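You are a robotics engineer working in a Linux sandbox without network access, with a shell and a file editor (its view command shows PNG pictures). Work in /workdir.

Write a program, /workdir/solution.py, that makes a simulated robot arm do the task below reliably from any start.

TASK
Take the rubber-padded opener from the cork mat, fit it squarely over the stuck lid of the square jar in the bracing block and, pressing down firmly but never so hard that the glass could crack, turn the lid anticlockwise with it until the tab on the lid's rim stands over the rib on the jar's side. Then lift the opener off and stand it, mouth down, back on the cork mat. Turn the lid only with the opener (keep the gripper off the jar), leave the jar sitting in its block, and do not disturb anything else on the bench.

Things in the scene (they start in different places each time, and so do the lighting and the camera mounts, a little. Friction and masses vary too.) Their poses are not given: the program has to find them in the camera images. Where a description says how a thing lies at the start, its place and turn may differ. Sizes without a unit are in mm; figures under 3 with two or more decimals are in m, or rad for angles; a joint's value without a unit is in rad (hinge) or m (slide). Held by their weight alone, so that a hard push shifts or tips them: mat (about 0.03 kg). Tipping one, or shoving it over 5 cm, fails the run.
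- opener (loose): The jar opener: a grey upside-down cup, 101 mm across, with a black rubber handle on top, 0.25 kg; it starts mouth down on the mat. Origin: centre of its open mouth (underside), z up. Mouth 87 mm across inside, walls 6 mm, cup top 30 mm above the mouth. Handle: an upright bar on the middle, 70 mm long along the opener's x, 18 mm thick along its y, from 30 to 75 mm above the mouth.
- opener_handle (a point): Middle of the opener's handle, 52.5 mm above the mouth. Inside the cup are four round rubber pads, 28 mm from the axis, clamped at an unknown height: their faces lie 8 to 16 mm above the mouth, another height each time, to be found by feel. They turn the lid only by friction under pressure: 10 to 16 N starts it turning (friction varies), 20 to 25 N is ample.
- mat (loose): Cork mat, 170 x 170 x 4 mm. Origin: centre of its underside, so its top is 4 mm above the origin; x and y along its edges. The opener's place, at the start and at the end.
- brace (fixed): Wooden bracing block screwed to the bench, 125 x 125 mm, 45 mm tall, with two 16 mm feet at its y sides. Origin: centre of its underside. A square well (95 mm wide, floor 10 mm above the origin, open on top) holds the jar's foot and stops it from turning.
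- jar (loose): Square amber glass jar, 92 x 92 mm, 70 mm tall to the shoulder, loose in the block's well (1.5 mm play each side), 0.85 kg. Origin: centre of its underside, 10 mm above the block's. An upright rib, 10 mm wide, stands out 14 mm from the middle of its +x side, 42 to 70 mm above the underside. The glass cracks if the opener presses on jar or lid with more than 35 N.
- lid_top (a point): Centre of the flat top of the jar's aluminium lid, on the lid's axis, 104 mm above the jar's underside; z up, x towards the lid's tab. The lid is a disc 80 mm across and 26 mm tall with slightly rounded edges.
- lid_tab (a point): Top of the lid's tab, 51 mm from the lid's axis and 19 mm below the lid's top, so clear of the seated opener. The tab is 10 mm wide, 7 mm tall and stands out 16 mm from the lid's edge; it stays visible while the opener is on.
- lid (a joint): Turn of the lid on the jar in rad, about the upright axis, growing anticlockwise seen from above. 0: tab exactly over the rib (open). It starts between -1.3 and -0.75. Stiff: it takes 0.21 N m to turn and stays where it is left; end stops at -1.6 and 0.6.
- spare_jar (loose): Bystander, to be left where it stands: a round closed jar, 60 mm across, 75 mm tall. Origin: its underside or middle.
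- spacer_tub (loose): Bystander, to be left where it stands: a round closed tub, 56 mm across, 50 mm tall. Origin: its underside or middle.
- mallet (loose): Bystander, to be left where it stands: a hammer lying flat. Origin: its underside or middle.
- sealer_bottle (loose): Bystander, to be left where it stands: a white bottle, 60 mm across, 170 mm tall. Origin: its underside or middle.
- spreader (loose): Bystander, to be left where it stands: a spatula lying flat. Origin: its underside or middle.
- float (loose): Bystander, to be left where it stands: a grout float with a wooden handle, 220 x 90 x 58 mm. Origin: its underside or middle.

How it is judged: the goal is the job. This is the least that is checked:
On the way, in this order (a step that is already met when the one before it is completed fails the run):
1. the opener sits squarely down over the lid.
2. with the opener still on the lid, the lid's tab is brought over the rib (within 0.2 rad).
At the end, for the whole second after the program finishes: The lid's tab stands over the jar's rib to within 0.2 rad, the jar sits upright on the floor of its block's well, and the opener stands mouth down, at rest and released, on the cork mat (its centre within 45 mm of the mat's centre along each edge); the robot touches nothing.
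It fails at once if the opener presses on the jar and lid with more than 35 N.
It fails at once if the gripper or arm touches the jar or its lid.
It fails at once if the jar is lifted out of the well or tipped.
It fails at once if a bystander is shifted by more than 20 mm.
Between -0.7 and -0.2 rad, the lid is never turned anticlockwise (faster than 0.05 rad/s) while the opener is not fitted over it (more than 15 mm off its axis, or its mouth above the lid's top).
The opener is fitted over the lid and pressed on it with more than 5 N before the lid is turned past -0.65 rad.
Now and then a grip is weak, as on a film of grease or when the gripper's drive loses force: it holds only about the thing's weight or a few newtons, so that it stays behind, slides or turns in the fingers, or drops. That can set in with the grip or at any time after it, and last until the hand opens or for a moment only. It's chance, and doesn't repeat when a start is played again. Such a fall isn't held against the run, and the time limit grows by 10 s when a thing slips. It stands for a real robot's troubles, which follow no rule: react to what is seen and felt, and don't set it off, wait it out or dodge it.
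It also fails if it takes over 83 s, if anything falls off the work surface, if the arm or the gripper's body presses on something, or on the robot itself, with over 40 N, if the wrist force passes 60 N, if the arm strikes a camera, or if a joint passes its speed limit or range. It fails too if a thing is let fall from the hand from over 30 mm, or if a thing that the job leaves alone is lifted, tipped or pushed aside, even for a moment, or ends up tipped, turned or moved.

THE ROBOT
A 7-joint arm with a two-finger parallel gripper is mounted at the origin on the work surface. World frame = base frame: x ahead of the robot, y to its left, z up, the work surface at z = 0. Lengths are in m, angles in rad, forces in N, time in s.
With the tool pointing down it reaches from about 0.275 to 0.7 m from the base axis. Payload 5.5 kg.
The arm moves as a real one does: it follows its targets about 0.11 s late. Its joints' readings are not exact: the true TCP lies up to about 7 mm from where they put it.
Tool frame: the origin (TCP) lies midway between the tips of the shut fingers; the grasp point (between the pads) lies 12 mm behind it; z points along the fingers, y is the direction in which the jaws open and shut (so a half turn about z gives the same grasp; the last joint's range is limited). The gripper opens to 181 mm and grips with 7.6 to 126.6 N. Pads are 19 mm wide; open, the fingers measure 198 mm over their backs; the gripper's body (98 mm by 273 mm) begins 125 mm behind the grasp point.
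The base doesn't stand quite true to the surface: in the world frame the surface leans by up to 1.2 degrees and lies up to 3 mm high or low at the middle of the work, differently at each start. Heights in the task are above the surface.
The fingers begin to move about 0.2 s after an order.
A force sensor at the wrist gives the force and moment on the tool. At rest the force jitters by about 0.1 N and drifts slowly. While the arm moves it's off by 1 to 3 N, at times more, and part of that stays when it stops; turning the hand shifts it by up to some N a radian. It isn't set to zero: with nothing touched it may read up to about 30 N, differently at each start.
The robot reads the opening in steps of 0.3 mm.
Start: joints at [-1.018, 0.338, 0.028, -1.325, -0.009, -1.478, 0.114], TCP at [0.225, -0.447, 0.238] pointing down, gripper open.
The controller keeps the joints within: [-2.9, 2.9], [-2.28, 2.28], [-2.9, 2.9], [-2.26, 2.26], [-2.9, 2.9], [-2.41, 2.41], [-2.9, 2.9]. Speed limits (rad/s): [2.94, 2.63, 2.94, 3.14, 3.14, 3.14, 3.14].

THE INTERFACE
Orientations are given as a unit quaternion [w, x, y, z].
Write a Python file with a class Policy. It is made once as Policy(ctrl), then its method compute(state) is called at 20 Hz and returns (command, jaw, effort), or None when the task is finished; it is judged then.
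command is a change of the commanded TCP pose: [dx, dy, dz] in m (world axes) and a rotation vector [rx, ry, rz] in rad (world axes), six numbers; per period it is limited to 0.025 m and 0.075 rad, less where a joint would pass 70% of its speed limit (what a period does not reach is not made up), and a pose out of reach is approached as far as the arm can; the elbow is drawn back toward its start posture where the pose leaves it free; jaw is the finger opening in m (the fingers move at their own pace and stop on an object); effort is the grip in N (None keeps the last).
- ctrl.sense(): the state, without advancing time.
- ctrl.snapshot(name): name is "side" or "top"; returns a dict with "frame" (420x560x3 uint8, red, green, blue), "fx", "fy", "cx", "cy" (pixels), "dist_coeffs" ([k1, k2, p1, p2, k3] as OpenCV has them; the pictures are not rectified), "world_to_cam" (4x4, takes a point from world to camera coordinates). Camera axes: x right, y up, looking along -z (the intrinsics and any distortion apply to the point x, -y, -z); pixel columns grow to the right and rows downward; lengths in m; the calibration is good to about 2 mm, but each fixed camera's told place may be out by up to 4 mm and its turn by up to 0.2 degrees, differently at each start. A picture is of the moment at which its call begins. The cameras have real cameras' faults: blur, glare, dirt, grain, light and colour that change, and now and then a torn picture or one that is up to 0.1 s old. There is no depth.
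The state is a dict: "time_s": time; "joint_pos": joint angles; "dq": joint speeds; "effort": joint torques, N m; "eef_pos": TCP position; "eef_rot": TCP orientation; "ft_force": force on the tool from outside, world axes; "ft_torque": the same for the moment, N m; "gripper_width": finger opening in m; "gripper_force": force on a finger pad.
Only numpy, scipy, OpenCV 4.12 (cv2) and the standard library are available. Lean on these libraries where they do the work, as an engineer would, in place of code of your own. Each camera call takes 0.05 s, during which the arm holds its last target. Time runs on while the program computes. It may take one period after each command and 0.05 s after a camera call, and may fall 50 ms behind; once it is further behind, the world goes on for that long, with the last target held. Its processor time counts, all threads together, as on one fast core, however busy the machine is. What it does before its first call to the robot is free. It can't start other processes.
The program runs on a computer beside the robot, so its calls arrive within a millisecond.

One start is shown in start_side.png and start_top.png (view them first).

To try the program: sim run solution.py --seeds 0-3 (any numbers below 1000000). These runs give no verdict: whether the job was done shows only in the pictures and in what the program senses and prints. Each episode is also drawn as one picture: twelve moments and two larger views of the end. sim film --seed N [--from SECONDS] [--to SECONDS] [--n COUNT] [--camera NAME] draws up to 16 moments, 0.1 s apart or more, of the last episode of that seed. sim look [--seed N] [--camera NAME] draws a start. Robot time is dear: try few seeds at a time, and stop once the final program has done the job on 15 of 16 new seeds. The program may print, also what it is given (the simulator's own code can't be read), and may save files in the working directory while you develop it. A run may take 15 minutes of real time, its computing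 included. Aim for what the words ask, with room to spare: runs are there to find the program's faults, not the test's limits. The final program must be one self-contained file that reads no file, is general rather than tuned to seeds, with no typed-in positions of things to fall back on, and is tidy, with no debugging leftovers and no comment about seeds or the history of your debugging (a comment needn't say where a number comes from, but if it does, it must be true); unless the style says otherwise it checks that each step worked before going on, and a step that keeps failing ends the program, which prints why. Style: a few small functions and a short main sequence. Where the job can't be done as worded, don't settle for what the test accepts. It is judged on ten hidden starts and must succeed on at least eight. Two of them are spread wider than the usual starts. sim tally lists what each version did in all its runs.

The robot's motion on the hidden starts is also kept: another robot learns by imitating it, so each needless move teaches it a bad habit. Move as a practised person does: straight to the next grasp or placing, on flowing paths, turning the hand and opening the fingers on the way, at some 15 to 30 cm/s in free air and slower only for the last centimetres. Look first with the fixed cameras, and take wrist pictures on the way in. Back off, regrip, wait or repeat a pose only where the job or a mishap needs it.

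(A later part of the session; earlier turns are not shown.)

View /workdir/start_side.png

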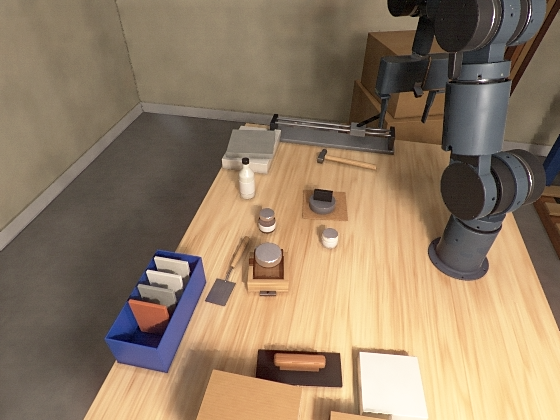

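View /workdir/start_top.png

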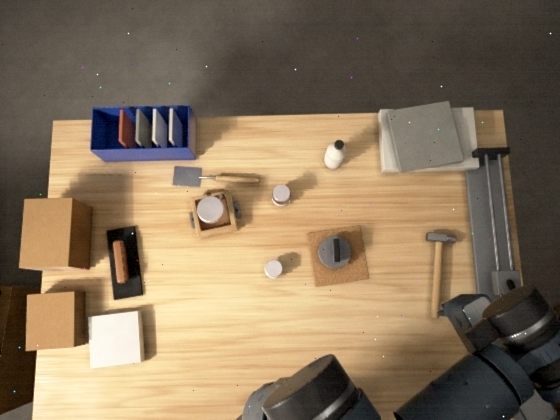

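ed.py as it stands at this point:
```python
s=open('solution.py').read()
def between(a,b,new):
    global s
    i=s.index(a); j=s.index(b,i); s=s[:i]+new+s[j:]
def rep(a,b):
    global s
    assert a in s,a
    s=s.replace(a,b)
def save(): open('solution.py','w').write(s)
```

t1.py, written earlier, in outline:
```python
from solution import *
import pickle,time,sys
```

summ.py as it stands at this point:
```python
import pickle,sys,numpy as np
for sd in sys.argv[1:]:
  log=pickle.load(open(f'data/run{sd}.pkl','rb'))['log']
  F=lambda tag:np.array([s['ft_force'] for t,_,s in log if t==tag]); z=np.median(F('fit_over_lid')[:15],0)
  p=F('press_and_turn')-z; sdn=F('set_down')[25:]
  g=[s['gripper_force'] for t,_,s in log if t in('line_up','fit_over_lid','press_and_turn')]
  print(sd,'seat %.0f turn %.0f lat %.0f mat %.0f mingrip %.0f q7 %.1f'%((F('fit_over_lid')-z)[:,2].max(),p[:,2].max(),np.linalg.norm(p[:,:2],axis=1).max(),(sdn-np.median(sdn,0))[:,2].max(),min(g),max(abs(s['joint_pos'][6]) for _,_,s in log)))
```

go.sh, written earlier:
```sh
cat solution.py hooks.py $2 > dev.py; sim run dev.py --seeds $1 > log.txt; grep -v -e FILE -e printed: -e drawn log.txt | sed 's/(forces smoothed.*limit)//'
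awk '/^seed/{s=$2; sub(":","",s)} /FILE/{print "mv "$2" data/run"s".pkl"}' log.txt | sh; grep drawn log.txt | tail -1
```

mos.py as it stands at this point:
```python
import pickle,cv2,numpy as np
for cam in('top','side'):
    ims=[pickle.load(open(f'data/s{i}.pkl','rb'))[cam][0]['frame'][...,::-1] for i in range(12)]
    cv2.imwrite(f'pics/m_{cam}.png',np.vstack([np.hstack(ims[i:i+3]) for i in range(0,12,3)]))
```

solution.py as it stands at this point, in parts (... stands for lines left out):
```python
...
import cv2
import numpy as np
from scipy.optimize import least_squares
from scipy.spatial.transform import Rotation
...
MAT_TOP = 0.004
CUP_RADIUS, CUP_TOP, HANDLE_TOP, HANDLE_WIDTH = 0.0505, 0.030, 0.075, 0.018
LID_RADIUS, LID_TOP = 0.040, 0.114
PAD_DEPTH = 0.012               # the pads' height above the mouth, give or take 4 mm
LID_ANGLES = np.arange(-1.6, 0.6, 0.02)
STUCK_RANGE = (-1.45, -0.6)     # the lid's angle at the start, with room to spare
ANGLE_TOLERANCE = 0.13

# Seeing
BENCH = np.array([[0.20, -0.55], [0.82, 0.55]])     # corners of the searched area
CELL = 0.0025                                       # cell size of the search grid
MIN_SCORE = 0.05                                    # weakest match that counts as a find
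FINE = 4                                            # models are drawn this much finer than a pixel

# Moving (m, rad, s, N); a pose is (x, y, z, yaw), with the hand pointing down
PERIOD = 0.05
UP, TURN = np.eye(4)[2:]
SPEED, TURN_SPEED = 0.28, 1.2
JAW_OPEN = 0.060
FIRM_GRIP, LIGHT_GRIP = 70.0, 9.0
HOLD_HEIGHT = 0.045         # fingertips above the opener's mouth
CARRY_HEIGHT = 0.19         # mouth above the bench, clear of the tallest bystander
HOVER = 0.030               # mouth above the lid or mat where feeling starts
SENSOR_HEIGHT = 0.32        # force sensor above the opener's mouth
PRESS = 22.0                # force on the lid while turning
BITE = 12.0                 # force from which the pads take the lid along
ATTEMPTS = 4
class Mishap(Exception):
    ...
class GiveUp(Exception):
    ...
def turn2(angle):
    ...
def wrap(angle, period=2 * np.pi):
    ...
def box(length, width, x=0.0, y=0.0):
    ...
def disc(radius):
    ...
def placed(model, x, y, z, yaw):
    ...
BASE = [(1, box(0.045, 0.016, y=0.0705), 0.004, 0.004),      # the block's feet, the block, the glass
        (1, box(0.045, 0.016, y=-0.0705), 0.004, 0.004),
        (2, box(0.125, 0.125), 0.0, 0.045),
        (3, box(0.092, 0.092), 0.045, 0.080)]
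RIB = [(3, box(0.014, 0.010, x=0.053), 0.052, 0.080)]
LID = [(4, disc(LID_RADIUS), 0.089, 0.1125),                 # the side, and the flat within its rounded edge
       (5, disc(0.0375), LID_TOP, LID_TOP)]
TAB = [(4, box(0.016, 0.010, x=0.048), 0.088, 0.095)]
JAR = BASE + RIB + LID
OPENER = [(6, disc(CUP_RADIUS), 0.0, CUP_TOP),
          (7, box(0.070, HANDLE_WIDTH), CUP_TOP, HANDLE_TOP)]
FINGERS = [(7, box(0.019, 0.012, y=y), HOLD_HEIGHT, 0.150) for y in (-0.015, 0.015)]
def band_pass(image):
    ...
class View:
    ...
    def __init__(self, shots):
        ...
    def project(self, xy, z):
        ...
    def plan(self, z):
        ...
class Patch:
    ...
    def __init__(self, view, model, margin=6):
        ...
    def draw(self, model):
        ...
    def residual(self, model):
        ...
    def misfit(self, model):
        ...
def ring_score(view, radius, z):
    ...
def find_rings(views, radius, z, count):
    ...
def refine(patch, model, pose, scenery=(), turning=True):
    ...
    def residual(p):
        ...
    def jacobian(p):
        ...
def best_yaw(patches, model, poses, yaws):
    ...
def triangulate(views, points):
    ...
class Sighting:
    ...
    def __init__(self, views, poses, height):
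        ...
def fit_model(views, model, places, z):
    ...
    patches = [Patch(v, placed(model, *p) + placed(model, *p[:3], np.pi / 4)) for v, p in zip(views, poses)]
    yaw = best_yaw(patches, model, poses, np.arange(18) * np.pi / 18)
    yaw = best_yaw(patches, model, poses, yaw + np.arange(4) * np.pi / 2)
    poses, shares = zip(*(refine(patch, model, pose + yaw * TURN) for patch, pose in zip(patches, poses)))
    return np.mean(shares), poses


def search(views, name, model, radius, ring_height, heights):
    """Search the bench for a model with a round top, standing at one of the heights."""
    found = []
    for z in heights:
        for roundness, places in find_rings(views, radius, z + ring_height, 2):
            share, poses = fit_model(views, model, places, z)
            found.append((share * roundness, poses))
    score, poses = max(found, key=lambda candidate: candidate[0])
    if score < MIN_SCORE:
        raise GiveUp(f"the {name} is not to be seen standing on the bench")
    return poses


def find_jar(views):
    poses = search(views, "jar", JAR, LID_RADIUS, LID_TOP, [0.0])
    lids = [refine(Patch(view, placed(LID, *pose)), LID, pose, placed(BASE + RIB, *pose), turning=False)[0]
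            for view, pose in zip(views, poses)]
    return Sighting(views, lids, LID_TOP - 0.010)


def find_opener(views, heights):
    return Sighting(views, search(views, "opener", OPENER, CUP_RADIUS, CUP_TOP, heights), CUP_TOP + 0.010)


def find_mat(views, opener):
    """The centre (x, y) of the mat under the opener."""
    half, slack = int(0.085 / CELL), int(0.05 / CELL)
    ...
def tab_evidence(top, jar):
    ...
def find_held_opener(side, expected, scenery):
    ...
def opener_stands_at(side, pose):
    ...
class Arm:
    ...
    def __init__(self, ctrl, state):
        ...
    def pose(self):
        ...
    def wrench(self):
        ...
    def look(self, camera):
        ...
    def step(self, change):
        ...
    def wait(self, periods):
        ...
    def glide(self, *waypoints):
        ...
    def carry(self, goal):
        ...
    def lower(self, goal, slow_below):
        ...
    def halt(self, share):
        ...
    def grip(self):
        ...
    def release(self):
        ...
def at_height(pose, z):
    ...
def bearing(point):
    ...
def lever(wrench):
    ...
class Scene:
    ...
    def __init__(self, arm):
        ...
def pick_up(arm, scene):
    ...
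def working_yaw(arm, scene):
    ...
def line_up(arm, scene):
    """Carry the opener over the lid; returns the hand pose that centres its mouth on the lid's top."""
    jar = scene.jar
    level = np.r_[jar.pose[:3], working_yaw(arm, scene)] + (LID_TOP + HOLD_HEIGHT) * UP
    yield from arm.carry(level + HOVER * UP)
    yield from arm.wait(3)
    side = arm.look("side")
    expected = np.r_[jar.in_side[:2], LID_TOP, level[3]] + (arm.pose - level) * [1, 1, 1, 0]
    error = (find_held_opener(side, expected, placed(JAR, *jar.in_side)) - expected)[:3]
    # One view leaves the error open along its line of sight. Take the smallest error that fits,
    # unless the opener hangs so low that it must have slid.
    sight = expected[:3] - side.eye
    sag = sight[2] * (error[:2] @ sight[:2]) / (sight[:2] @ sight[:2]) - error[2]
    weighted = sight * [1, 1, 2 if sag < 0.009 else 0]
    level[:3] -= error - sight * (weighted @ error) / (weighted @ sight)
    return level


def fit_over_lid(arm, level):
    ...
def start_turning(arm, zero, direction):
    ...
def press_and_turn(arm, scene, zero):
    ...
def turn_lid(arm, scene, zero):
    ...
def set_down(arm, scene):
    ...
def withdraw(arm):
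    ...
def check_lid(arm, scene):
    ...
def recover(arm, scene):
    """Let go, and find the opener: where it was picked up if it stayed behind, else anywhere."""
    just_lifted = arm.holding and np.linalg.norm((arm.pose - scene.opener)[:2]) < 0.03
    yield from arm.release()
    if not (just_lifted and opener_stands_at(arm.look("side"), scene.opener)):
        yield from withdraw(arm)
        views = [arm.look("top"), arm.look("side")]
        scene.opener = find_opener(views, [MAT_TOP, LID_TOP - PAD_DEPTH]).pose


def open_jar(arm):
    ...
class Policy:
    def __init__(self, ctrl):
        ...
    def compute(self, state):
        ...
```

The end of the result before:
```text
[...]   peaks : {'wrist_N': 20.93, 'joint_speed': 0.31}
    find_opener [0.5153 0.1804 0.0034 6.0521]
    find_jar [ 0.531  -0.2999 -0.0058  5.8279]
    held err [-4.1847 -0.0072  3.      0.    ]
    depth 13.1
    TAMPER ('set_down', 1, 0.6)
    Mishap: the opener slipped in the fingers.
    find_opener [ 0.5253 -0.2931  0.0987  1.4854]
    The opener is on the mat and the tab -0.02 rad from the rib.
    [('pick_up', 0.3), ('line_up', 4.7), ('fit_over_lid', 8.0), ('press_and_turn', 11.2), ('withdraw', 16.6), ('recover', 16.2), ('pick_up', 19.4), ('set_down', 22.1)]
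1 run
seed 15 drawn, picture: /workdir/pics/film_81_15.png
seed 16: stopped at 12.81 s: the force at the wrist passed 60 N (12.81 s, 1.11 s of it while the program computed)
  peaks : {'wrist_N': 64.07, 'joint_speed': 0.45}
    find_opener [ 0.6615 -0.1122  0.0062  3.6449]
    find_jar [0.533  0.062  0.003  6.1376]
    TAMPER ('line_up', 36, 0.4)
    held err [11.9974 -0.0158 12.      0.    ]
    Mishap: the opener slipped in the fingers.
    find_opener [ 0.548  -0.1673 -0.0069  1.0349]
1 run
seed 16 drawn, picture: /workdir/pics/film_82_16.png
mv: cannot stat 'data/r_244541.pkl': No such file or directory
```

```bash
cd /workdir; sim film --seed 16 --from 5.2 --to 12.8 --n 16 --camera side
```

View /workdir/pics/film_82_16.png

```text
picture: /workdir/pics/part_0_16.png
```

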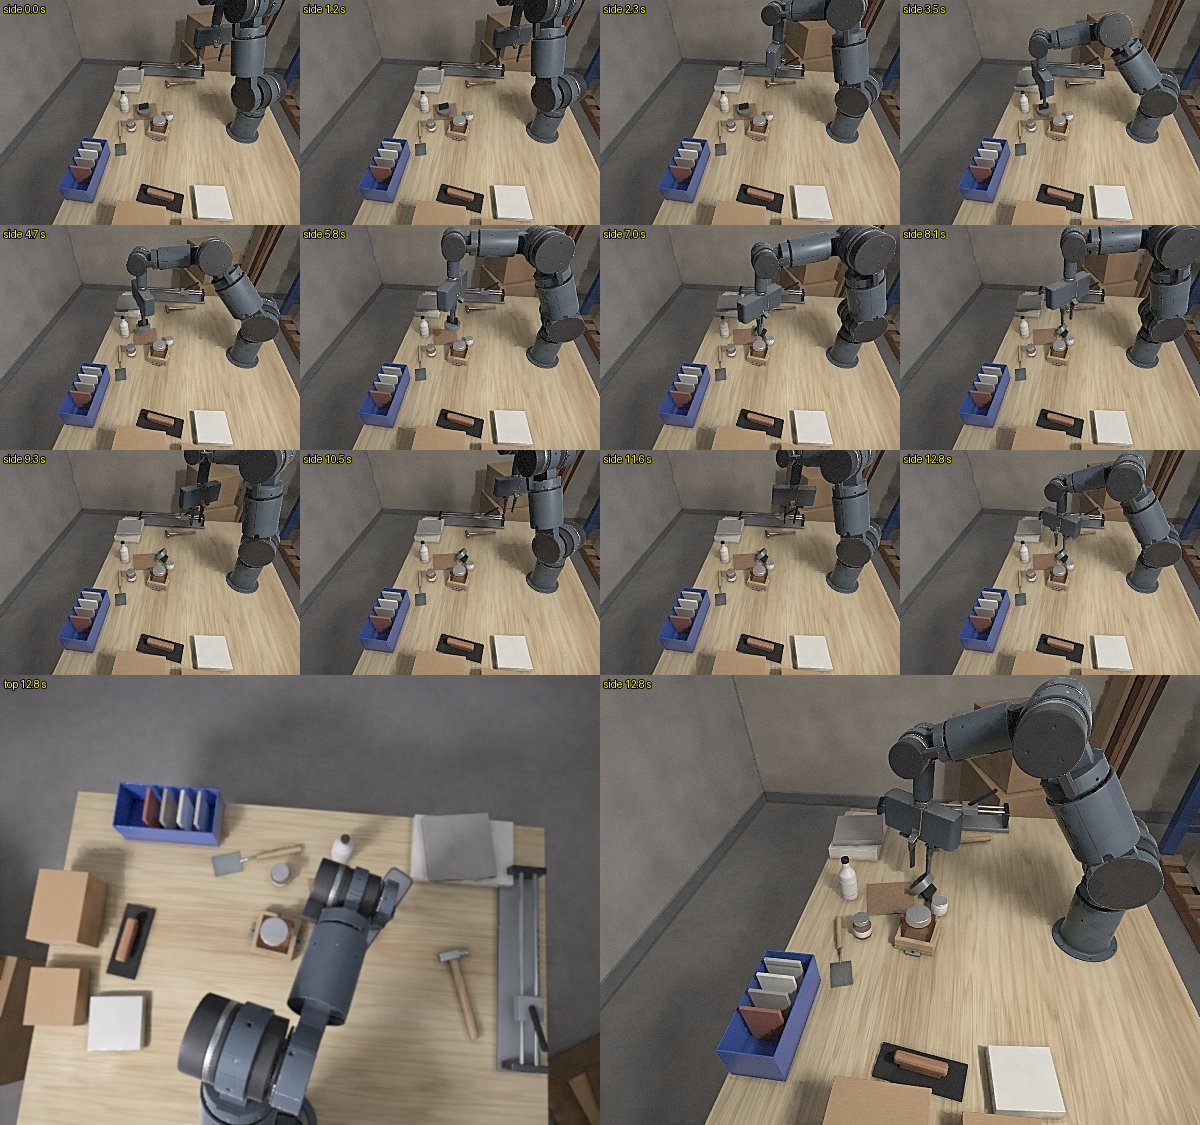

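```bash
cd /workdir; python3 - <<'E'
from ed import *
rep("[1, 1, 2 if sag < 0.009 else 0]","[1, 1, sag < 0.009]")
rep("""    just_lifted = arm.holding and np.linalg.norm((arm.pose - scene.opener)[:2]) < 0.03
""","""    was_held = arm.holding
""")
rep("just_lifted and","was_held and")
save()
E
cat >> tamper.py <<'E'
_fo=find_opener
def find_opener(v,h):
    if len(h)>1:
        pickle.dump(D['pics'][-2:],open('data/drop_%d.pkl'%D['id'],'wb'))
        for z in h:
            for ro,p in find_rings(v,CUP_RADIUS,z+CUP_TOP,1):
                sh,ps=fit_model(v,OPENER,p,z); print('cand',z,round(ro,2),round(sh,2),round(ro*sh,3),ps,[round(1-Patch(a,placed(OPENER,*q),3).misfit(placed(OPENER,*q)),2) for a,q in zip(v,ps)])
    return _fo(v,h)
E
for m in "16 line_up 36 0.3" "17 line_up 24 0.3" "18 set_down 26 0.3"; do set -- $m; (cat tamper.py; echo "MODES=[('$2',$3,$4)]") > tm.py; sh go.sh $1 tm.py; done
cat > t12.py <<'E'
from t1 import *
def val(side,pose):
    patch = Patch(side, placed(OPENER, *pose)); o = np.arange(-0.009, 0.01, 0.003)
    return min(patch.misfit(placed(OPENER, *(pose + [x, y, 0, 0]))) for x in o for y in o)
R=[]
for i in range(40):
    d=pickle.load(open(f'data/s{i}.pkl','rb')); V=[View(d[c][:3]) for c in('top','side')]
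    o=find_opener(V,[MAT_TOP]); j=find_jar(V)
    R.append([val(V[1],o.pose),val(V[1],j.pose+.102*UP),val(V[1],j.pose+.102*UP+TURN),val(V[1],o.pose+[.025,0,0,0]),val(V[1],o.pose+[0,.025,0,0]),val(V[1],o.pose+[0,0,0,.7])])
print(np.percentile(R,[0,10,50,90,100],axis=0).round(2))
E
OMP_NUM_THREADS=1 python3 t12.py
```

```text
seed 16: ran (11.92 s, 1.18 s of it while the program computed)
  peaks : {'wrist_N': 5.24, 'joint_speed': 0.45}
    find_opener [ 0.6615 -0.1122  0.0062  3.6449]
    find_jar [0.533  0.062  0.003  6.1376]
    TAMPER ('line_up', 36, 0.3)
    Mishap: the opener slipped in the fingers.
    opener_stands_at False
    cand 0.004 0.32 0.09 0.03 (array([ 0.5464, -0.1678,  0.004 ,  5.4392]), array([ 0.5347, -0.1465,  0.004 ,  5.227 ])) [0.08, 0.14]
    cand 0.10200000000000001 0.36 0.04 0.013 (array([0.5224, 0.0835, 0.102 , 4.4509]), array([0.5434, 0.0922, 0.102 , 4.2109])) [0.02, 0.07]
    Stopping: the opener is not to be seen standing on the bench.
    [('pick_up', 0.3), ('withdraw', 7.1)]
1 run
seed 16 drawn, picture: /workdir/pics/film_83_16.png
seed 17: ran (29.87 s, 1.48 s of it while the program computed)
  peaks : {'wrist_N': 20.14, 'joint_speed': 0.23}
    find_opener [0.5543 0.2233 0.013  0.2324]
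    find_jar [ 0.4648 -0.2943  0.0057  6.1557]
    TAMPER ('line_up', 24, 0.3)
    Mishap: the opener slipped in the fingers.
    opener_stands_at False
    cand 0.004 0.5 0.32 0.161 (array([0.5404, 0.0326, 0.004 , 2.9453]), array([0.5454, 0.0286, 0.004 , 2.9542])) [0.33, 0.43]
    cand 0.10200000000000001 0.31 0.08 0.024 (array([ 0.4505, -0.2724,  0.102 ,  6.1101]), array([ 0.4696, -0.2578,  0.102 ,  6.2377])) [0.07, 0.15]
    find_opener [0.5424 0.0325 0.0078 2.9498]
    held err [-2.4461 -0.3896  0.      0.    ]
    lever [8. 4.] F 15
    depth 11.3
    The opener is on the mat and the tab -0.02 rad from the rib.
    [('pick_up', 0.3), ('withdraw', 7.2), ('recover', 6.7), ('pick_up', 9.8), ('line_up', 13.6), ('fit_over_lid', 16.3), ('press_and_turn', 19.4), ('set_down', 23.2)]
1 run
seed 17 drawn, picture: /workdir/pics/film_84_17.png
seed 18: ran (26.76 s, 1.41 s of it while the program computed)
  peaks : {'wrist_N': 20.15, 'joint_speed': 0.45}
    find_opener [ 0.4716 -0.1487 -0.0034  0.815 ]
    find_jar [ 0.4783  0.1533 -0.0028  5.858 ]
    held err [4.0764 0.1273 0.     0.    ]
    depth 15.2
    TAMPER ('set_down', 26, 0.3)
    Mishap: the opener slipped in the fingers.
    opener_stands_at False
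    cand 0.004 0.49 0.55 0.271 (array([ 0.4643, -0.1795,  0.004 ,  3.2405]), array([ 0.4648, -0.1702,  0.004 ,  3.1519])) [0.61, 0.52]
    cand 0.10200000000000001 0.27 0.05 0.013 (array([0.4766, 0.162 , 0.102 , 5.8828]), array([0.4608, 0.1883, 0.102 , 5.6436])) [0.08, 0.04]
    find_opener [ 0.4652 -0.1804 -0.0046  3.1962]
    The opener is on the mat and the tab -0.02 rad from the rib.
    [('pick_up', 0.3), ('line_up', 3.7), ('fit_over_lid', 6.3), ('press_and_turn', 9.8), ('withdraw', 15.6), ('recover', 15.0), ('pick_up', 18.0), ('set_down', 21.1)]
1 run
seed 18 drawn, picture: /workdir/pics/film_85_18.png
[[0.43 0.89 0.9  0.78 0.82 0.75]
 [0.45 0.92 0.92 0.86 0.85 0.84]
 [0.53 0.94 0.94 0.92 0.91 0.88]
 [0.63 0.96 0.96 0.95 0.94 0.92]
 [0.76 0.97 0.96 0.96 0.95 0.95]]
```

```bash
cd /workdir; python3 - <<'E'
from ed import *
between("MIN_SCORE =","FINE =","FAIR_MATCH, GOOD_MATCH = 0.04, 0.09                 # a toppled opener can pass for a fair match\n")
rep("def search(views, name, model, radius, ring_height, heights):","def search(views, name, model, radius, ring_height, heights, least):")
rep("score < MIN_SCORE","score < least")
rep("is not to be seen standing on the bench","is nowhere to be seen standing upright")
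rep("LID_TOP, [0.0])","LID_TOP, [0.0], FAIR_MATCH)")
rep('''def find_opener(views, heights):
    return Sighting(views, search(views, "opener", OPENER, CUP_RADIUS, CUP_TOP, heights), CUP_TOP + 0.010)''','''def find_opener(views, heights, least=FAIR_MATCH):
    poses = search(views, "opener", OPENER, CUP_RADIUS, CUP_TOP, heights, least)
    return Sighting(views, poses, CUP_TOP + 0.010)''')
rep("LID_TOP - PAD_DEPTH]).pose","LID_TOP - PAD_DEPTH], GOOD_MATCH).pose")
save()
E
cat solution.py; for s in 16 21 38; do sh go.sh $s; done; python3 summ.py 16 21 38
```

```text
"""Turn the stuck lid of the jar with the padded opener, then put the opener back on its mat.

Things are found by fitting drawn models to both cameras' pictures. The held opener is lined up
over the lid with the side camera, seated by feel and turned under force control.
"""
import cv2
import numpy as np
from scipy.optimize import least_squares
from scipy.spatial.transform import Rotation

cv2.setNumThreads(1)

# Things (m, rad)
MAT_TOP = 0.004
CUP_RADIUS, CUP_TOP, HANDLE_TOP, HANDLE_WIDTH = 0.0505, 0.030, 0.075, 0.018
LID_RADIUS, LID_TOP = 0.040, 0.114
PAD_DEPTH = 0.012               # the pads' height above the mouth, give or take 4 mm
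LID_ANGLES = np.arange(-1.6, 0.6, 0.02)
STUCK_RANGE = (-1.45, -0.6)     # the lid's angle at the start, with room to spare
ANGLE_TOLERANCE = 0.13

# Seeing
BENCH = np.array([[0.20, -0.55], [0.82, 0.55]])     # corners of the searched area
CELL = 0.0025                                       # cell size of the search grid
FAIR_MATCH, GOOD_MATCH = 0.04, 0.09                 # a toppled opener can pass for a fair match
FINE = 4                                            # models are drawn this much finer than a pixel

# Moving (m, rad, s, N); a pose is (x, y, z, yaw), with the hand pointing down
PERIOD = 0.05
UP, TURN = np.eye(4)[2:]
SPEED, TURN_SPEED = 0.28, 1.2
JAW_OPEN = 0.060
FIRM_GRIP, LIGHT_GRIP = 70.0, 9.0
HOLD_HEIGHT = 0.045         # fingertips above the opener's mouth
CARRY_HEIGHT = 0.19         # mouth above the bench, clear of the tallest bystander
HOVER = 0.030               # mouth above the lid or mat where feeling starts
SENSOR_HEIGHT = 0.32        # force sensor above the opener's mouth
PRESS = 22.0                # force on the lid while turning
BITE = 12.0                 # force from which the pads take the lid along
ATTEMPTS = 4


class Mishap(Exception):
    """A step went wrong in a way that looking again and taking a new grip may mend."""


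class GiveUp(Exception):
    """The job cannot be finished."""


# ---------------------------------------------------------------- shapes
# A model is a list of upright prisms (layer, outline, bottom, top); higher layers hide lower ones.

def turn2(angle):
    return np.array([[np.cos(angle), -np.sin(angle)], [np.sin(angle), np.cos(angle)]])


def wrap(angle, period=2 * np.pi):
    return (angle + period / 2) % period - period / 2


def box(length, width, x=0.0, y=0.0):
    return np.array([[1, -1], [1, 1], [-1, 1], [-1, -1]]) * [length / 2, width / 2] + [x, y]


def disc(radius):
    angles = np.linspace(0, 2 * np.pi, 32, endpoint=False)
    return radius * np.c_[np.cos(angles), np.sin(angles)]


def placed(model, x, y, z, yaw):
    return [(layer, outline @ turn2(yaw).T + [x, y], bottom + z, top + z)
            for layer, outline, bottom, top in model]


BASE = [(1, box(0.045, 0.016, y=0.0705), 0.004, 0.004),      # the block's feet, the block, the glass
        (1, box(0.045, 0.016, y=-0.0705), 0.004, 0.004),
        (2, box(0.125, 0.125), 0.0, 0.045),
        (3, box(0.092, 0.092), 0.045, 0.080)]
RIB = [(3, box(0.014, 0.010, x=0.053), 0.052, 0.080)]
LID = [(4, disc(LID_RADIUS), 0.089, 0.1125),                 # the side, and the flat within its rounded edge
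       (5, disc(0.0375), LID_TOP, LID_TOP)]
TAB = [(4, box(0.016, 0.010, x=0.048), 0.088, 0.095)]
JAR = BASE + RIB + LID
OPENER = [(6, disc(CUP_RADIUS), 0.0, CUP_TOP),
          (7, box(0.070, HANDLE_WIDTH), CUP_TOP, HANDLE_TOP)]
FINGERS = [(7, box(0.019, 0.012, y=y), HOLD_HEIGHT, 0.150) for y in (-0.015, 0.015)]


# ---------------------------------------------------------------- seeing

def band_pass(image):
    return image - cv2.GaussianBlur(image, (11, 11), 2.5)


class View:
    """The median of a few pictures from one camera, with its geometry."""

    def __init__(self, shots):
        shot = shots[0]
        self.image = np.median([s["frame"] for s in shots], axis=0).astype(np.float32)
        to_cam = np.diag([1.0, -1.0, -1.0]) @ np.asarray(shot["world_to_cam"])[:3]
        self.rvec, self.tvec = cv2.Rodrigues(to_cam[:, :3])[0], to_cam[:, 3].copy()
        self.eye = -to_cam[:, :3].T @ self.tvec
        self.matrix = np.array([[shot["fx"], 0, shot["cx"]], [0, shot["fy"], shot["cy"]], [0, 0, 1]])
        self.distortion = np.asarray(shot["dist_coeffs"], float)

    def project(self, xy, z):
        points = np.c_[xy, np.broadcast_to(z, len(xy))]
        return cv2.projectPoints(points, self.rvec, self.tvec, self.matrix, self.distortion)[0][:, 0]

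    def plan(self, z):
        """The picture as it falls on the level plane at height z; rows are x, columns y."""
        rows, cols = np.round((BENCH[1] - BENCH[0]) / CELL).astype(int)
        rot = cv2.Rodrigues(self.rvec)[0]
        grid_to_cam = np.c_[rot[:, 1] * CELL, rot[:, 0] * CELL, rot @ [*BENCH[0], z] + self.tvec]
        maps = cv2.initUndistortRectifyMap(self.matrix, self.distortion, np.linalg.inv(grid_to_cam),
                                           np.eye(3), (cols, rows), cv2.CV_32FC1)
        return cv2.remap(self.image, *maps, cv2.INTER_LINEAR, borderMode=cv2.BORDER_REPLICATE)


class Patch:
    """The part of a view around a model, for comparing drawn models with the picture."""

    def __init__(self, view, model, margin=6):
        pixels = np.vstack([view.project(outline, z) for _, outline, *ends in model for z in ends])
        size = np.array(view.image.shape[1::-1])
        self.view = view
        self.corner = np.clip(pixels.min(0) - margin, 0, size - 16).astype(int)
        end = np.clip(pixels.max(0) + margin, self.corner + 16, size).astype(int)
        self.image = view.image[self.corner[1]:end[1], self.corner[0]:end[0]]
        self.detail = band_pass(np.sqrt(self.image + 2)).reshape(-1, 3)
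        self.detail /= np.linalg.norm(self.detail) + 1e-6
        index = np.arange(len(self.detail)).reshape(self.image.shape[:2])
        self.pixel_of = index.repeat(FINE, 0).repeat(FINE, 1)

    def draw(self, model):
        """How much of each pixel each face covers, and the prism each face belongs to."""
        canvas, owners, eye = np.zeros(self.pixel_of.shape, np.uint8), [], self.view.eye[:2]
        order = sorted(range(len(model)), key=lambda i: (model[i][0], -np.linalg.norm(model[i][1].mean(0) - eye)))
        for i in order:
            _, outline, bottom, top = model[i]
            n = len(outline)
            pixels = self.view.project(np.vstack([outline, outline]), np.repeat([bottom, top], n))
            pixels = np.round(((pixels - self.corner + 0.5) * FINE - 0.5) * 16).astype(np.int32)
            if top == bottom:
                faces = []
            elif n > 4:
                faces = [cv2.convexHull(pixels)]
            else:
                edges, sights = np.roll(outline, -1, 0) - outline, eye - outline
                facing = edges[:, 1] * sights[:, 0] > edges[:, 0] * sights[:, 1]
                faces = [pixels[[k, (k + 1) % 4, (k + 1) % 4 + 4, k + 4]] for k in np.flatnonzero(facing)]
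            for face in faces + [pixels[n:]]:
                owners.append(i)
                cv2.fillConvexPoly(canvas, face, len(owners), shift=4)
        count = len(owners) + 1
        cover = np.bincount((self.pixel_of * count + canvas).ravel(), minlength=len(self.detail) * count)
        cover = cover.reshape(*self.image.shape[:2], count)[..., 1:].astype(np.float32) / FINE ** 2
        return np.atleast_3d(cv2.GaussianBlur(cover, (5, 5), 0.7)), np.array(owners)

    def residual(self, model):
        """What the model leaves unexplained when every face gets its best colour."""
        faces = band_pass(self.draw(model)[0]).reshape(len(self.detail), -1)
        colours = np.linalg.solve(faces.T @ faces + 0.1 * np.eye(faces.shape[1], dtype=np.float32), faces.T @ self.detail)
        return (faces @ colours - self.detail).ravel()

    def misfit(self, model):
        return float(np.sum(self.residual(model) ** 2))


def ring_score(view, radius, z):
    """For each grid cell, how well the picture's edges follow a level circle around it (0 to 1)."""
    plan = cv2.GaussianBlur(np.sqrt(view.plan(z) + 2), (0, 0), 0.8)
    gradient = cv2.Sobel(plan, -1, 1, 0) + 1j * cv2.Sobel(plan, -1, 0, 1)
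    energy = (np.abs(gradient) ** 2).sum(2)
    edges = (gradient ** 2).sum(2) / (energy + 4 * np.median(energy) + 1e-3)
    span = np.arange(-int(radius / CELL) - 4, int(radius / CELL) + 5)
    spoke = span + 1j * span[:, None]
    ring = np.exp(-0.5 * (np.abs(spoke) - radius / CELL) ** 2)
    kernel = ring / ring.sum() * np.exp(2j * np.angle(spoke))
    return sum(cv2.filter2D(np.ascontiguousarray(part(edges)), -1, part(kernel).copy()) for part in (np.real, np.imag)).clip(0)


def find_rings(views, radius, z, count):
    """The circles on which both views agree best, each with its score and its place in each view."""
    slack = 9
    first, second = (ring_score(view, radius, z) for view in views)
    joint = (first + 0.1) * (cv2.dilate(second, np.ones((2 * slack + 1,) * 2)) + 0.1)
    for _ in range(count):
        cell = np.array(np.unravel_index(joint.argmax(), joint.shape))
        low = np.maximum(cell - slack, 0)
        near = np.s_[low[0]:cell[0] + slack + 1, low[1]:cell[1] + slack + 1]
        other = low + np.unravel_index(second[near].argmax(), second[near].shape)
        yield joint.max(), [BENCH[0] + c * CELL for c in (cell, other)]
        joint[near] = 0


def refine(patch, model, pose, scenery=(), turning=True):
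    """The pose near the given one, at the same height, that fits best, and the share it explains."""
    steps = np.array([[0.001, 0, 0, 0], [0, 0.001, 0, 0], [0, 0, 0, 0.025]])[:2 + turning]
    start = np.full(len(steps), 2.0)

    def residual(p):
        return patch.residual(placed(model, *(pose + (p - start) @ steps)) + list(scenery)).astype(float)

    def jacobian(p):
        return np.column_stack([residual(p + e / 2) - residual(p - e / 2) for e in np.eye(len(p))])

    fit = least_squares(residual, start, jacobian, xtol=0.02, ftol=1e-4, max_nfev=10)
    return pose + (fit.x - start) @ steps, 1 - 2 * fit.cost


def best_yaw(patches, model, poses, yaws):
    return min(yaws, key=lambda yaw: sum(np.log(patch.misfit(placed(model, *pose[:3], yaw)) + 1e-6)
                                         for patch, pose in zip(patches, poses)))


def triangulate(views, points):
    """The point nearest to the rays from each camera through its point."""
    rays = [(p - v.eye) / np.linalg.norm(p - v.eye) for v, p in zip(views, points)]
    across = [np.eye(3) - np.outer(ray, ray) for ray in rays]
    return np.linalg.solve(sum(across), sum(a @ v.eye for a, v in zip(across, views)))


class Sighting:
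    """A thing's pose in the top and side views, and from both together by a point at the given height."""

    def __init__(self, views, poses, height):
        self.in_top, self.in_side = poses
        point = triangulate(views, [(pose + height * UP)[:3] for pose in poses])
        self.pose = np.r_[point, (poses[0][3] + poses[1][3]) / 2] - height * UP


def fit_model(views, model, places, z):
    """The share of the views that the model explains near the places, and its pose in each view."""
    poses = [np.array([*xy, z, 0.0]) for xy in places]
    patches = [Patch(v, placed(model, *p) + placed(model, *p[:3], np.pi / 4)) for v, p in zip(views, poses)]
    yaw = best_yaw(patches, model, poses, np.arange(18) * np.pi / 18)
    yaw = best_yaw(patches, model, poses, yaw + np.arange(4) * np.pi / 2)
    poses, shares = zip(*(refine(patch, model, pose + yaw * TURN) for patch, pose in zip(patches, poses)))
    return np.mean(shares), poses


def search(views, name, model, radius, ring_height, heights, least):
    """Search the bench for a model with a round top, standing at one of the heights."""
    found = []
    for z in heights:
        for roundness, places in find_rings(views, radius, z + ring_height, 2):
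            share, poses = fit_model(views, model, places, z)
            found.append((share * roundness, poses))
    score, poses = max(found, key=lambda candidate: candidate[0])
    if score < least:
        raise GiveUp(f"the {name} is nowhere to be seen standing upright")
    return poses


def find_jar(views):
    poses = search(views, "jar", JAR, LID_RADIUS, LID_TOP, [0.0], FAIR_MATCH)
    lids = [refine(Patch(view, placed(LID, *pose)), LID, pose, placed(BASE + RIB, *pose), turning=False)[0]
            for view, pose in zip(views, poses)]
    return Sighting(views, lids, LID_TOP - 0.010)


def find_opener(views, heights, least=FAIR_MATCH):
    poses = search(views, "opener", OPENER, CUP_RADIUS, CUP_TOP, heights, least)
    return Sighting(views, poses, CUP_TOP + 0.010)


def find_mat(views, opener):
    """The centre (x, y) of the mat under the opener."""
    half, slack = int(0.085 / CELL), int(0.05 / CELL)
    size = 2 * (half + slack) + 1
    plans = [cv2.GaussianBlur(np.sqrt(view.plan(MAT_TOP) + 2).sum(2), (0, 0), 0.8) for view in views]
    best = []
    for yaw in np.arange(0, np.pi / 2, 0.04):
        score = 0
        for plan, pose in zip(plans, (opener.in_top, opener.in_side)):
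            rot = turn2(yaw)
            to_plan = np.c_[rot, (pose[:2] - BENCH[0]) / CELL - rot @ [size // 2, size // 2]][::-1]
            local = cv2.warpAffine(plan, to_plan, (size, size), flags=cv2.INTER_LINEAR | cv2.WARP_INVERSE_MAP,
                                   borderMode=cv2.BORDER_REPLICATE)
            for flip in (np.transpose, np.asarray):
                slope = np.gradient(flip(local), axis=0)
                slope /= np.abs(slope) + 3 * np.median(np.abs(slope)) + 1e-3
                sides = cv2.blur(np.ascontiguousarray(slope), (2 * half + 1, 1))[:, half:-half]
                score = score + flip(sides[2 * half:] - sides[:-2 * half]).T
        cell = np.array(np.unravel_index(score.argmax(), score.shape))
        best.append((score.max(), *(opener.pose[:2] + turn2(yaw) @ (cell - slack) * CELL)))
    return np.array(max(best)[1:])


def tab_evidence(top, jar):
    """For each of LID_ANGLES, how clearly the top view shows a lid-coloured tab there; None if the jar is hidden."""
    patch = Patch(top, placed(JAR, *jar.in_top))
    pose, share = refine(patch, JAR, jar.in_top)
    if share < 0.3:
        return None
    body = placed(BASE + LID, *pose)        # no rib: its fitted colour would explain away a tab above it
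    tabs = []
    for angle in LID_ANGLES:
        faces, owners = patch.draw(body + placed(TAB, *(pose + angle * TURN)))
        tabs.append(faces[..., owners == len(body)].sum(2).ravel())
    shades = np.sqrt(patch.image + 2).reshape(-1, 3)
    lid = patch.draw(body)[0][..., -1].ravel()
    contrast = np.average(shades, 0, lid + 1e-9) - np.average(shades, 0, np.max(tabs, axis=0) + 1e-9)
    unexplained = -patch.residual(body).reshape(-1, 3)
    spread = np.cov(unexplained.T)
    metal = unexplained @ np.linalg.solve(spread + (0.003 * np.trace(spread) + 1e-12) * np.eye(3), contrast)
    return np.array([tab @ metal / np.sqrt(tab @ tab + 1) for tab in tabs]) / (metal.std() + 1e-12)
< truncated lines 311-335 >
        self.target, self.home = self.pose, self.pose
        self.jaw, self.effort, self.holding = JAW_OPEN, FIRM_GRIP, False

    @property
    def pose(self):
        axis = Rotation.from_quat(np.roll(self.state["eef_rot"], -1)).apply([1, 0, 0])
        return np.r_[self.state["eef_pos"], np.arctan2(axis[1], axis[0])]

    @property
    def wrench(self):
        return np.r_[self.state["ft_force"], self.state["ft_torque"]]

    def look(self, camera):
        shots = [self.ctrl.snapshot(camera) for _ in range(3)]
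        self.state = self.ctrl.sense()
        return View(shots)

    def step(self, change):
        self.target = self.target + change
        yield np.r_[change[:3], 0, 0, change[3]], self.jaw, self.effort
        if self.holding and abs(self.state["gripper_width"] - HANDLE_WIDTH) > 0.002:
            raise Mishap("the opener slipped in the fingers")

    def wait(self, periods):
        """Hold still; returns the mean wrench."""
        readings = []
        for _ in range(periods):
            yield from self.step(np.zeros(4))
            readings.append(self.wrench)
        return np.mean(readings, axis=0)

    def glide(self, *waypoints):
        """Follow the waypoints in one motion, with eased ends and rounded corners."""
        steps = []
        for leg in np.diff([self.target, *waypoints], axis=0):
            count = 1 + int(max(np.linalg.norm(leg[:3]) / SPEED, abs(leg[3]) / TURN_SPEED) / PERIOD)
            steps += [leg / count] * count
        ease = np.hanning(10)[1:-1]
        for change in np.apply_along_axis(np.convolve, 0, steps, ease / ease.sum()):
            yield from self.step(change)

    def carry(self, goal):
        """Take the opener to the goal over everything on the bench, gripping firmly once it is off the ground."""
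        height, clear = CARRY_HEIGHT + HOLD_HEIGHT, self.pose[2] + 0.001
        for command in self.glide(at_height(self.target, height), at_height(goal, height), goal):
            yield command
            if self.pose[2] > clear:
                self.effort = FIRM_GRIP

    def lower(self, goal, slow_below):
        """Sink towards the goal until something is touched; returns the wrench before the touch."""
        readings = [self.wrench]
        while self.pose[2] > goal[2]:
            speed = np.clip(6 * (self.target[2] - slow_below), 0.009, 0.030)
            yield from self.step(np.r_[0.25 * (goal - self.target)[:2], -speed * PERIOD, 0])
            zero = np.median(readings[-15:], axis=0)
            if self.wrench[2] - zero[2] > (3 if speed < 0.03 else 6):      # the sensor errs more at speed
                return zero
            readings.append(self.wrench)
        raise Mishap("the opener met nothing on the way down")

    def halt(self, share):
        """Take back a share of the height by which the target has run ahead of the hand."""
        yield from self.step(share * (self.pose[2] - self.target[2]) * UP)

    def grip(self):
        """Close lightly on the handle, so that the settling arm cannot force the opener into what it stands on."""
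        self.jaw, self.effort = 0.0, LIGHT_GRIP
        for _ in range(20):
            yield from self.wait(1)
            if abs(self.state["gripper_width"] - HANDLE_WIDTH) < 0.0012 and self.state["gripper_force"] > 0.5:
                self.holding = True
                yield from self.wait(1)
                return
        raise Mishap("the fingers missed the handle")

    def release(self):
        self.jaw, self.holding = JAW_OPEN, False
        for _ in range(40):
            yield from self.wait(1)
            if self.state["gripper_width"] > HANDLE_WIDTH + 0.010:
                return
        raise GiveUp("the fingers do not open")


def at_height(pose, z):
    return np.r_[pose[:2], z, pose[3]]


def bearing(point):
    return np.arctan2(point[1], point[0])


def lever(wrench):
    """Where (x, y) from the hand's axis the opener is being pushed up."""
    fx, fy, fz, mx, my, _ = wrench
    return np.array([-my - SENSOR_HEIGHT * fx, mx - SENSOR_HEIGHT * fy]) / max(fz, 1.0)


# ---------------------------------------------------------------- the job

class Scene:
    """What is known of the bench, first from the cameras and then from the steps taken."""

    def __init__(self, arm):
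        views = [arm.look("top"), arm.look("side")]
        opener = find_opener(views, [MAT_TOP])
        self.jar = find_jar(views)
        self.opener = opener.pose                               # where it stands or last stood
        self.mat = np.r_[find_mat(views, opener), opener.pose[2]]
        self.side_eye = views[1].eye
        evidence = tab_evidence(views[0], self.jar)
        if evidence is None:
            raise GiveUp("the top camera does not show the lid's tab")
        stuck = (LID_ANGLES > STUCK_RANGE[0]) & (LID_ANGLES < STUCK_RANGE[1])
        self.angle = LID_ANGLES[stuck][evidence[stuck].argmax()]
        self.backdrop = evidence * (abs(LID_ANGLES - self.angle) > 0.35)    # evidence where no tab is


def pick_up(arm, scene):
    grasp = scene.opener + HOLD_HEIGHT * UP
    easy = np.clip(arm.target[3], bearing(grasp) - 0.6, bearing(grasp) + 0.6)
    grasp[3] = easy + wrap(grasp[3] - easy, np.pi)
    if np.allclose(at_height(arm.target, 0), at_height(grasp, 0), atol=0.015):
        yield from arm.glide(grasp)
    else:
        yield from arm.glide(at_height(grasp, max(0.16, grasp[2] + 0.06)), grasp)
    yield from arm.grip()


def working_yaw(arm, scene):
    """The nearest yaw that leaves the wrist room to turn the lid and the side camera a view of the cup."""
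    yaws = bearing(scene.jar.pose) + np.arange(-1.6, 0.7, 0.05)
    sight = (scene.jar.pose + LID_TOP * UP)[:3] - scene.side_eye
    if -sight[2] > 0.82 * np.linalg.norm(sight[:2]):
        yaws = yaws[np.abs(np.cos(yaws - bearing(sight))) > 0.68]
    return yaws[np.abs(yaws - arm.target[3]).argmin()]


def line_up(arm, scene):
    """Carry the opener over the lid; returns the hand pose that centres its mouth on the lid's top."""
    jar = scene.jar
    level = np.r_[jar.pose[:3], working_yaw(arm, scene)] + (LID_TOP + HOLD_HEIGHT) * UP
    yield from arm.carry(level + HOVER * UP)
    yield from arm.wait(3)
    side = arm.look("side")
    expected = np.r_[jar.in_side[:2], LID_TOP, level[3]] + (arm.pose - level) * [1, 1, 1, 0]
    error = (find_held_opener(side, expected, placed(JAR, *jar.in_side)) - expected)[:3]
    # One view leaves the error open along its line of sight. Take the smallest error that fits,
    # unless the opener hangs so low that it must have slid.
    sight = expected[:3] - side.eye
    sag = sight[2] * (error[:2] @ sight[:2]) / (sight[:2] @ sight[:2]) - error[2]
    weighted = sight * [1, 1, sag < 0.009]
    level[:3] -= error - sight * (weighted @ error) / (weighted @ sight)
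    return level


def fit_over_lid(arm, level):
    """Lower the cup until its pads rest on the lid; returns the wrench with nothing touched.

    The pads meet the lid deep and near the axis, the cup's rim meets it high and far out.
    """
    zero = yield from arm.lower(level - 0.026 * UP, level[2] + 0.003)
    for _ in range(5):
        contact = arm.pose[2]
        depth = level[2] - contact
        if depth > PAD_DEPTH:
            return zero
        yield from arm.halt(0.6 if depth > -0.004 else 1.0)
        towards = lever(arm.wrench - zero + 2 * ((yield from arm.wait(2)) - zero))
        reach = np.linalg.norm(towards)
        if depth > 0.002 and reach < 0.014 + 1.3 * depth:
            return zero
        shift = np.r_[0.0035 * towards / reach, 0, 0]
        level = at_height(level + shift, max(contact, level[2] - 0.002))
        above = at_height(level, contact + 0.005)
        yield from arm.step((above - arm.target) * UP)
        yield from arm.glide(above)
        walled_in = (arm.wrench - zero)[:2] @ towards / reach < -5      # the lid was inside the cup after all
        yield from arm.lower(level - walled_in * shift - 0.026 * UP, above[2])
        if walled_in and depth > 0.002:
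            return zero
    raise Mishap("the cup keeps landing on the lid's edge")


def start_turning(arm, zero, direction):
    """Ease the pads just off the lid and get the hand turning.

    The arm's joints stick as a turn starts and the hand dips by some millimetres,
    which under pressure would crack the glass.
    """
    yield from arm.step(0.004 * UP)
    for _ in range(8):
        yield from arm.step(0.0006 * UP)
        if (arm.wrench - zero)[2] < 5:
            break
    arm.effort = FIRM_GRIP
    for rate in (0.2, 0.4, 0.6, 0.6, 0.6, 0.5, 0.4):
        yield from arm.step(direction * rate * PERIOD * TURN)


def press_and_turn(arm, scene, zero):
    """Press the turning pads on the lid, giving way sideways, until its tab is over the rib."""
    direction, seated = -np.sign(scene.angle), arm.pose[2]
    yield from start_turning(arm, zero, direction)
    rate = 0.35
    load = last = arm.wrench - zero
    while direction * scene.angle < -0.03:
        biting = load[2] > BITE
        rate = min(rate + 0.01, 0.5 if biting else 0.35)
        rise = max(2.2e-5 * (load[2] - PRESS) + 2.5e-5 * (load[2] - last[2]), -0.00035)
        give = 2.5e-5 * (load[:2] - np.clip(load[:2], -1.5, 1.5))
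        before = arm.pose[3]
        yield from arm.step(np.r_[give, rise, direction * rate * PERIOD])
        load, last = arm.wrench - zero, load
        scene.angle += biting * wrap(arm.pose[3] - before)
        if seated - arm.pose[2] > 0.005:
            raise Mishap("the handle slides in the fingers under the pressure")
        if abs(arm.state["joint_pos"][6]) > 2.75:
            raise Mishap("the wrist can turn no further")


def turn_lid(arm, scene, zero):
    """Turn the lid with the seated opener, taking a fresh grip on the spot if the first one gives."""
    seated = arm.pose[2]
    try:
        yield from press_and_turn(arm, scene, zero)
    except Mishap as mishap:
        print(f"Mishap: {mishap}.")
        yield from arm.release()
        yield from arm.glide(at_height(arm.target, min(seated, scene.jar.pose[2] + LID_TOP + HOLD_HEIGHT)))
        yield from arm.grip()
        yield from press_and_turn(arm, scene, zero)
    scene.opener = np.r_[scene.jar.pose[:3], arm.target[3]] + (LID_TOP - PAD_DEPTH) * UP


def set_down(arm, scene):
    """Stand the opener in the middle of the mat, with a grip that yields if it lands early."""
    yaw = np.clip(arm.target[3], bearing(scene.mat) - 1.6, bearing(scene.mat) + 1.6)
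    stand = np.r_[scene.mat, yaw] + HOLD_HEIGHT * UP
    yield from arm.carry(stand + HOVER * UP)
    arm.effort = LIGHT_GRIP
    yield from arm.lower(stand - 0.020 * UP, stand[2])
    scene.opener = stand - HOLD_HEIGHT * UP
    arm.jaw = JAW_OPEN
    yield from arm.halt(1.0)
    yield from arm.release()
    yield from arm.glide(arm.target + 0.08 * UP)


def withdraw(arm):
    """Go back to the start pose, out of both cameras' way."""
    yield from arm.glide(at_height(arm.target, arm.home[2]), arm.home)


def check_lid(arm, scene):
    """Measure the lid's angle anew, asking more evidence of a reading far from the turn that was felt."""
    for out_of_the_way in (False, True):
        if out_of_the_way:
            yield from withdraw(arm)
        evidence = tab_evidence(arm.look("top"), scene.jar)
        if evidence is not None:
            evidence -= scene.backdrop + np.interp(abs(LID_ANGLES - scene.angle), [0.1, 0.4], [0, 3])
            if evidence.max() > 4.5:
                scene.angle = LID_ANGLES[evidence.argmax()]
                return
    raise GiveUp("the lid was turned, but its tab cannot be seen to confirm it")


def recover(arm, scene):
    """Let go, and find the opener: where it was picked up if it stayed behind, else anywhere."""
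    was_held = arm.holding
    yield from arm.release()
    if not (was_held and opener_stands_at(arm.look("side"), scene.opener)):
        yield from withdraw(arm)
        views = [arm.look("top"), arm.look("side")]
        scene.opener = find_opener(views, [MAT_TOP, LID_TOP - PAD_DEPTH], GOOD_MATCH).pose


def open_jar(arm):
    scene = Scene(arm)
    for _ in range(ATTEMPTS):
        try:
            yield from pick_up(arm, scene)
            if abs(scene.angle) > ANGLE_TOLERANCE:
                level = yield from line_up(arm, scene)
                zero = yield from fit_over_lid(arm, level)
                yield from turn_lid(arm, scene, zero)
            yield from set_down(arm, scene)
            yield from check_lid(arm, scene)
            print(f"The opener is on the mat and the tab {scene.angle:+.2f} rad from the rib.")
            if abs(scene.angle) <= ANGLE_TOLERANCE:
                return
        except Mishap as mishap:
            print(f"Mishap: {mishap}.")
            yield from recover(arm, scene)
    raise GiveUp(f"not done after {ATTEMPTS} attempts")


class Policy:
    def __init__(self, ctrl):
        self.arm = Arm(ctrl, ctrl.sense())
        self.job = open_jar(self.arm)

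    def compute(self, state):
        self.arm.state = state
        try:
            return next(self.job, None)
        except GiveUp as reason:
            print(f"Stopping: {reason}.")
            return None
seed 16: ran (21.06 s, 0.96 s of it while the program computed)
  peaks : {'wrist_N': 19.6, 'joint_speed': 0.45}
    find_opener [ 0.6615 -0.1122  0.0062  3.6449]
    find_jar [0.533  0.062  0.003  6.1376]
    held err [ 3.3262 -2.146   9.      0.    ]
    lever [-19.  19.] F 7
    lever [  0. -17.] F 15
    depth 6.8
    The opener is on the mat and the tab +0.00 rad from the rib.
    [('pick_up', 0.3), ('line_up', 4.1), ('fit_over_lid', 6.7), ('press_and_turn', 10.8), ('set_down', 15.1)]
1 run
seed 16 drawn, picture: /workdir/pics/film_86_16.png
seed 21: ran (21.72 s, 0.97 s of it while the program computed)
  peaks : {'wrist_N': 20.44, 'joint_speed': 0.25}
    find_opener [0.6088 0.2333 0.0083 5.7979]
    find_jar [ 0.5064 -0.1025  0.0063  5.8943]
    held err [ 0.138 -1.048 -6.     0.   ]
    depth 16.2
    The opener is on the mat and the tab +0.00 rad from the rib.
    [('pick_up', 0.3), ('line_up', 5.0), ('fit_over_lid', 7.8), ('press_and_turn', 11.2), ('set_down', 15.5)]
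1 run
seed 21 drawn, picture: /workdir/pics/film_87_21.png
seed 38: ran (24.23 s, 0.93 s of it while the program computed)
  peaks : {'wrist_N': 32.92, 'joint_speed': 0.23}
    find_opener [ 0.5741  0.2453 -0.0035  0.4375]
    find_jar [ 0.5179 -0.3183 -0.024   0.1596]
    held err [-0.5093 -0.0375 -3.      0.    ]
    lever [-2. 39.] F 34
    lever [ 3. 44.] F 10
    lever [ 3. -8.] F 13
    depth -11.7
    The opener is on the mat and the tab -0.04 rad from the rib.
    [('pick_up', 0.3), ('line_up', 5.0), ('fit_over_lid', 8.7), ('press_and_turn', 13.1), ('set_down', 17.0)]
1 run
seed 38 drawn, picture: /workdir/pics/film_88_38.png
16 seat 15 turn 22 lat 6 mat 16 mingrip 9 q7 1.1
21 seat 7 turn 23 lat 5 mat 8 mingrip 9 q7 1.3
38 seat 22 turn 10 lat 6 mat 10 mingrip 9 q7 2.0
```

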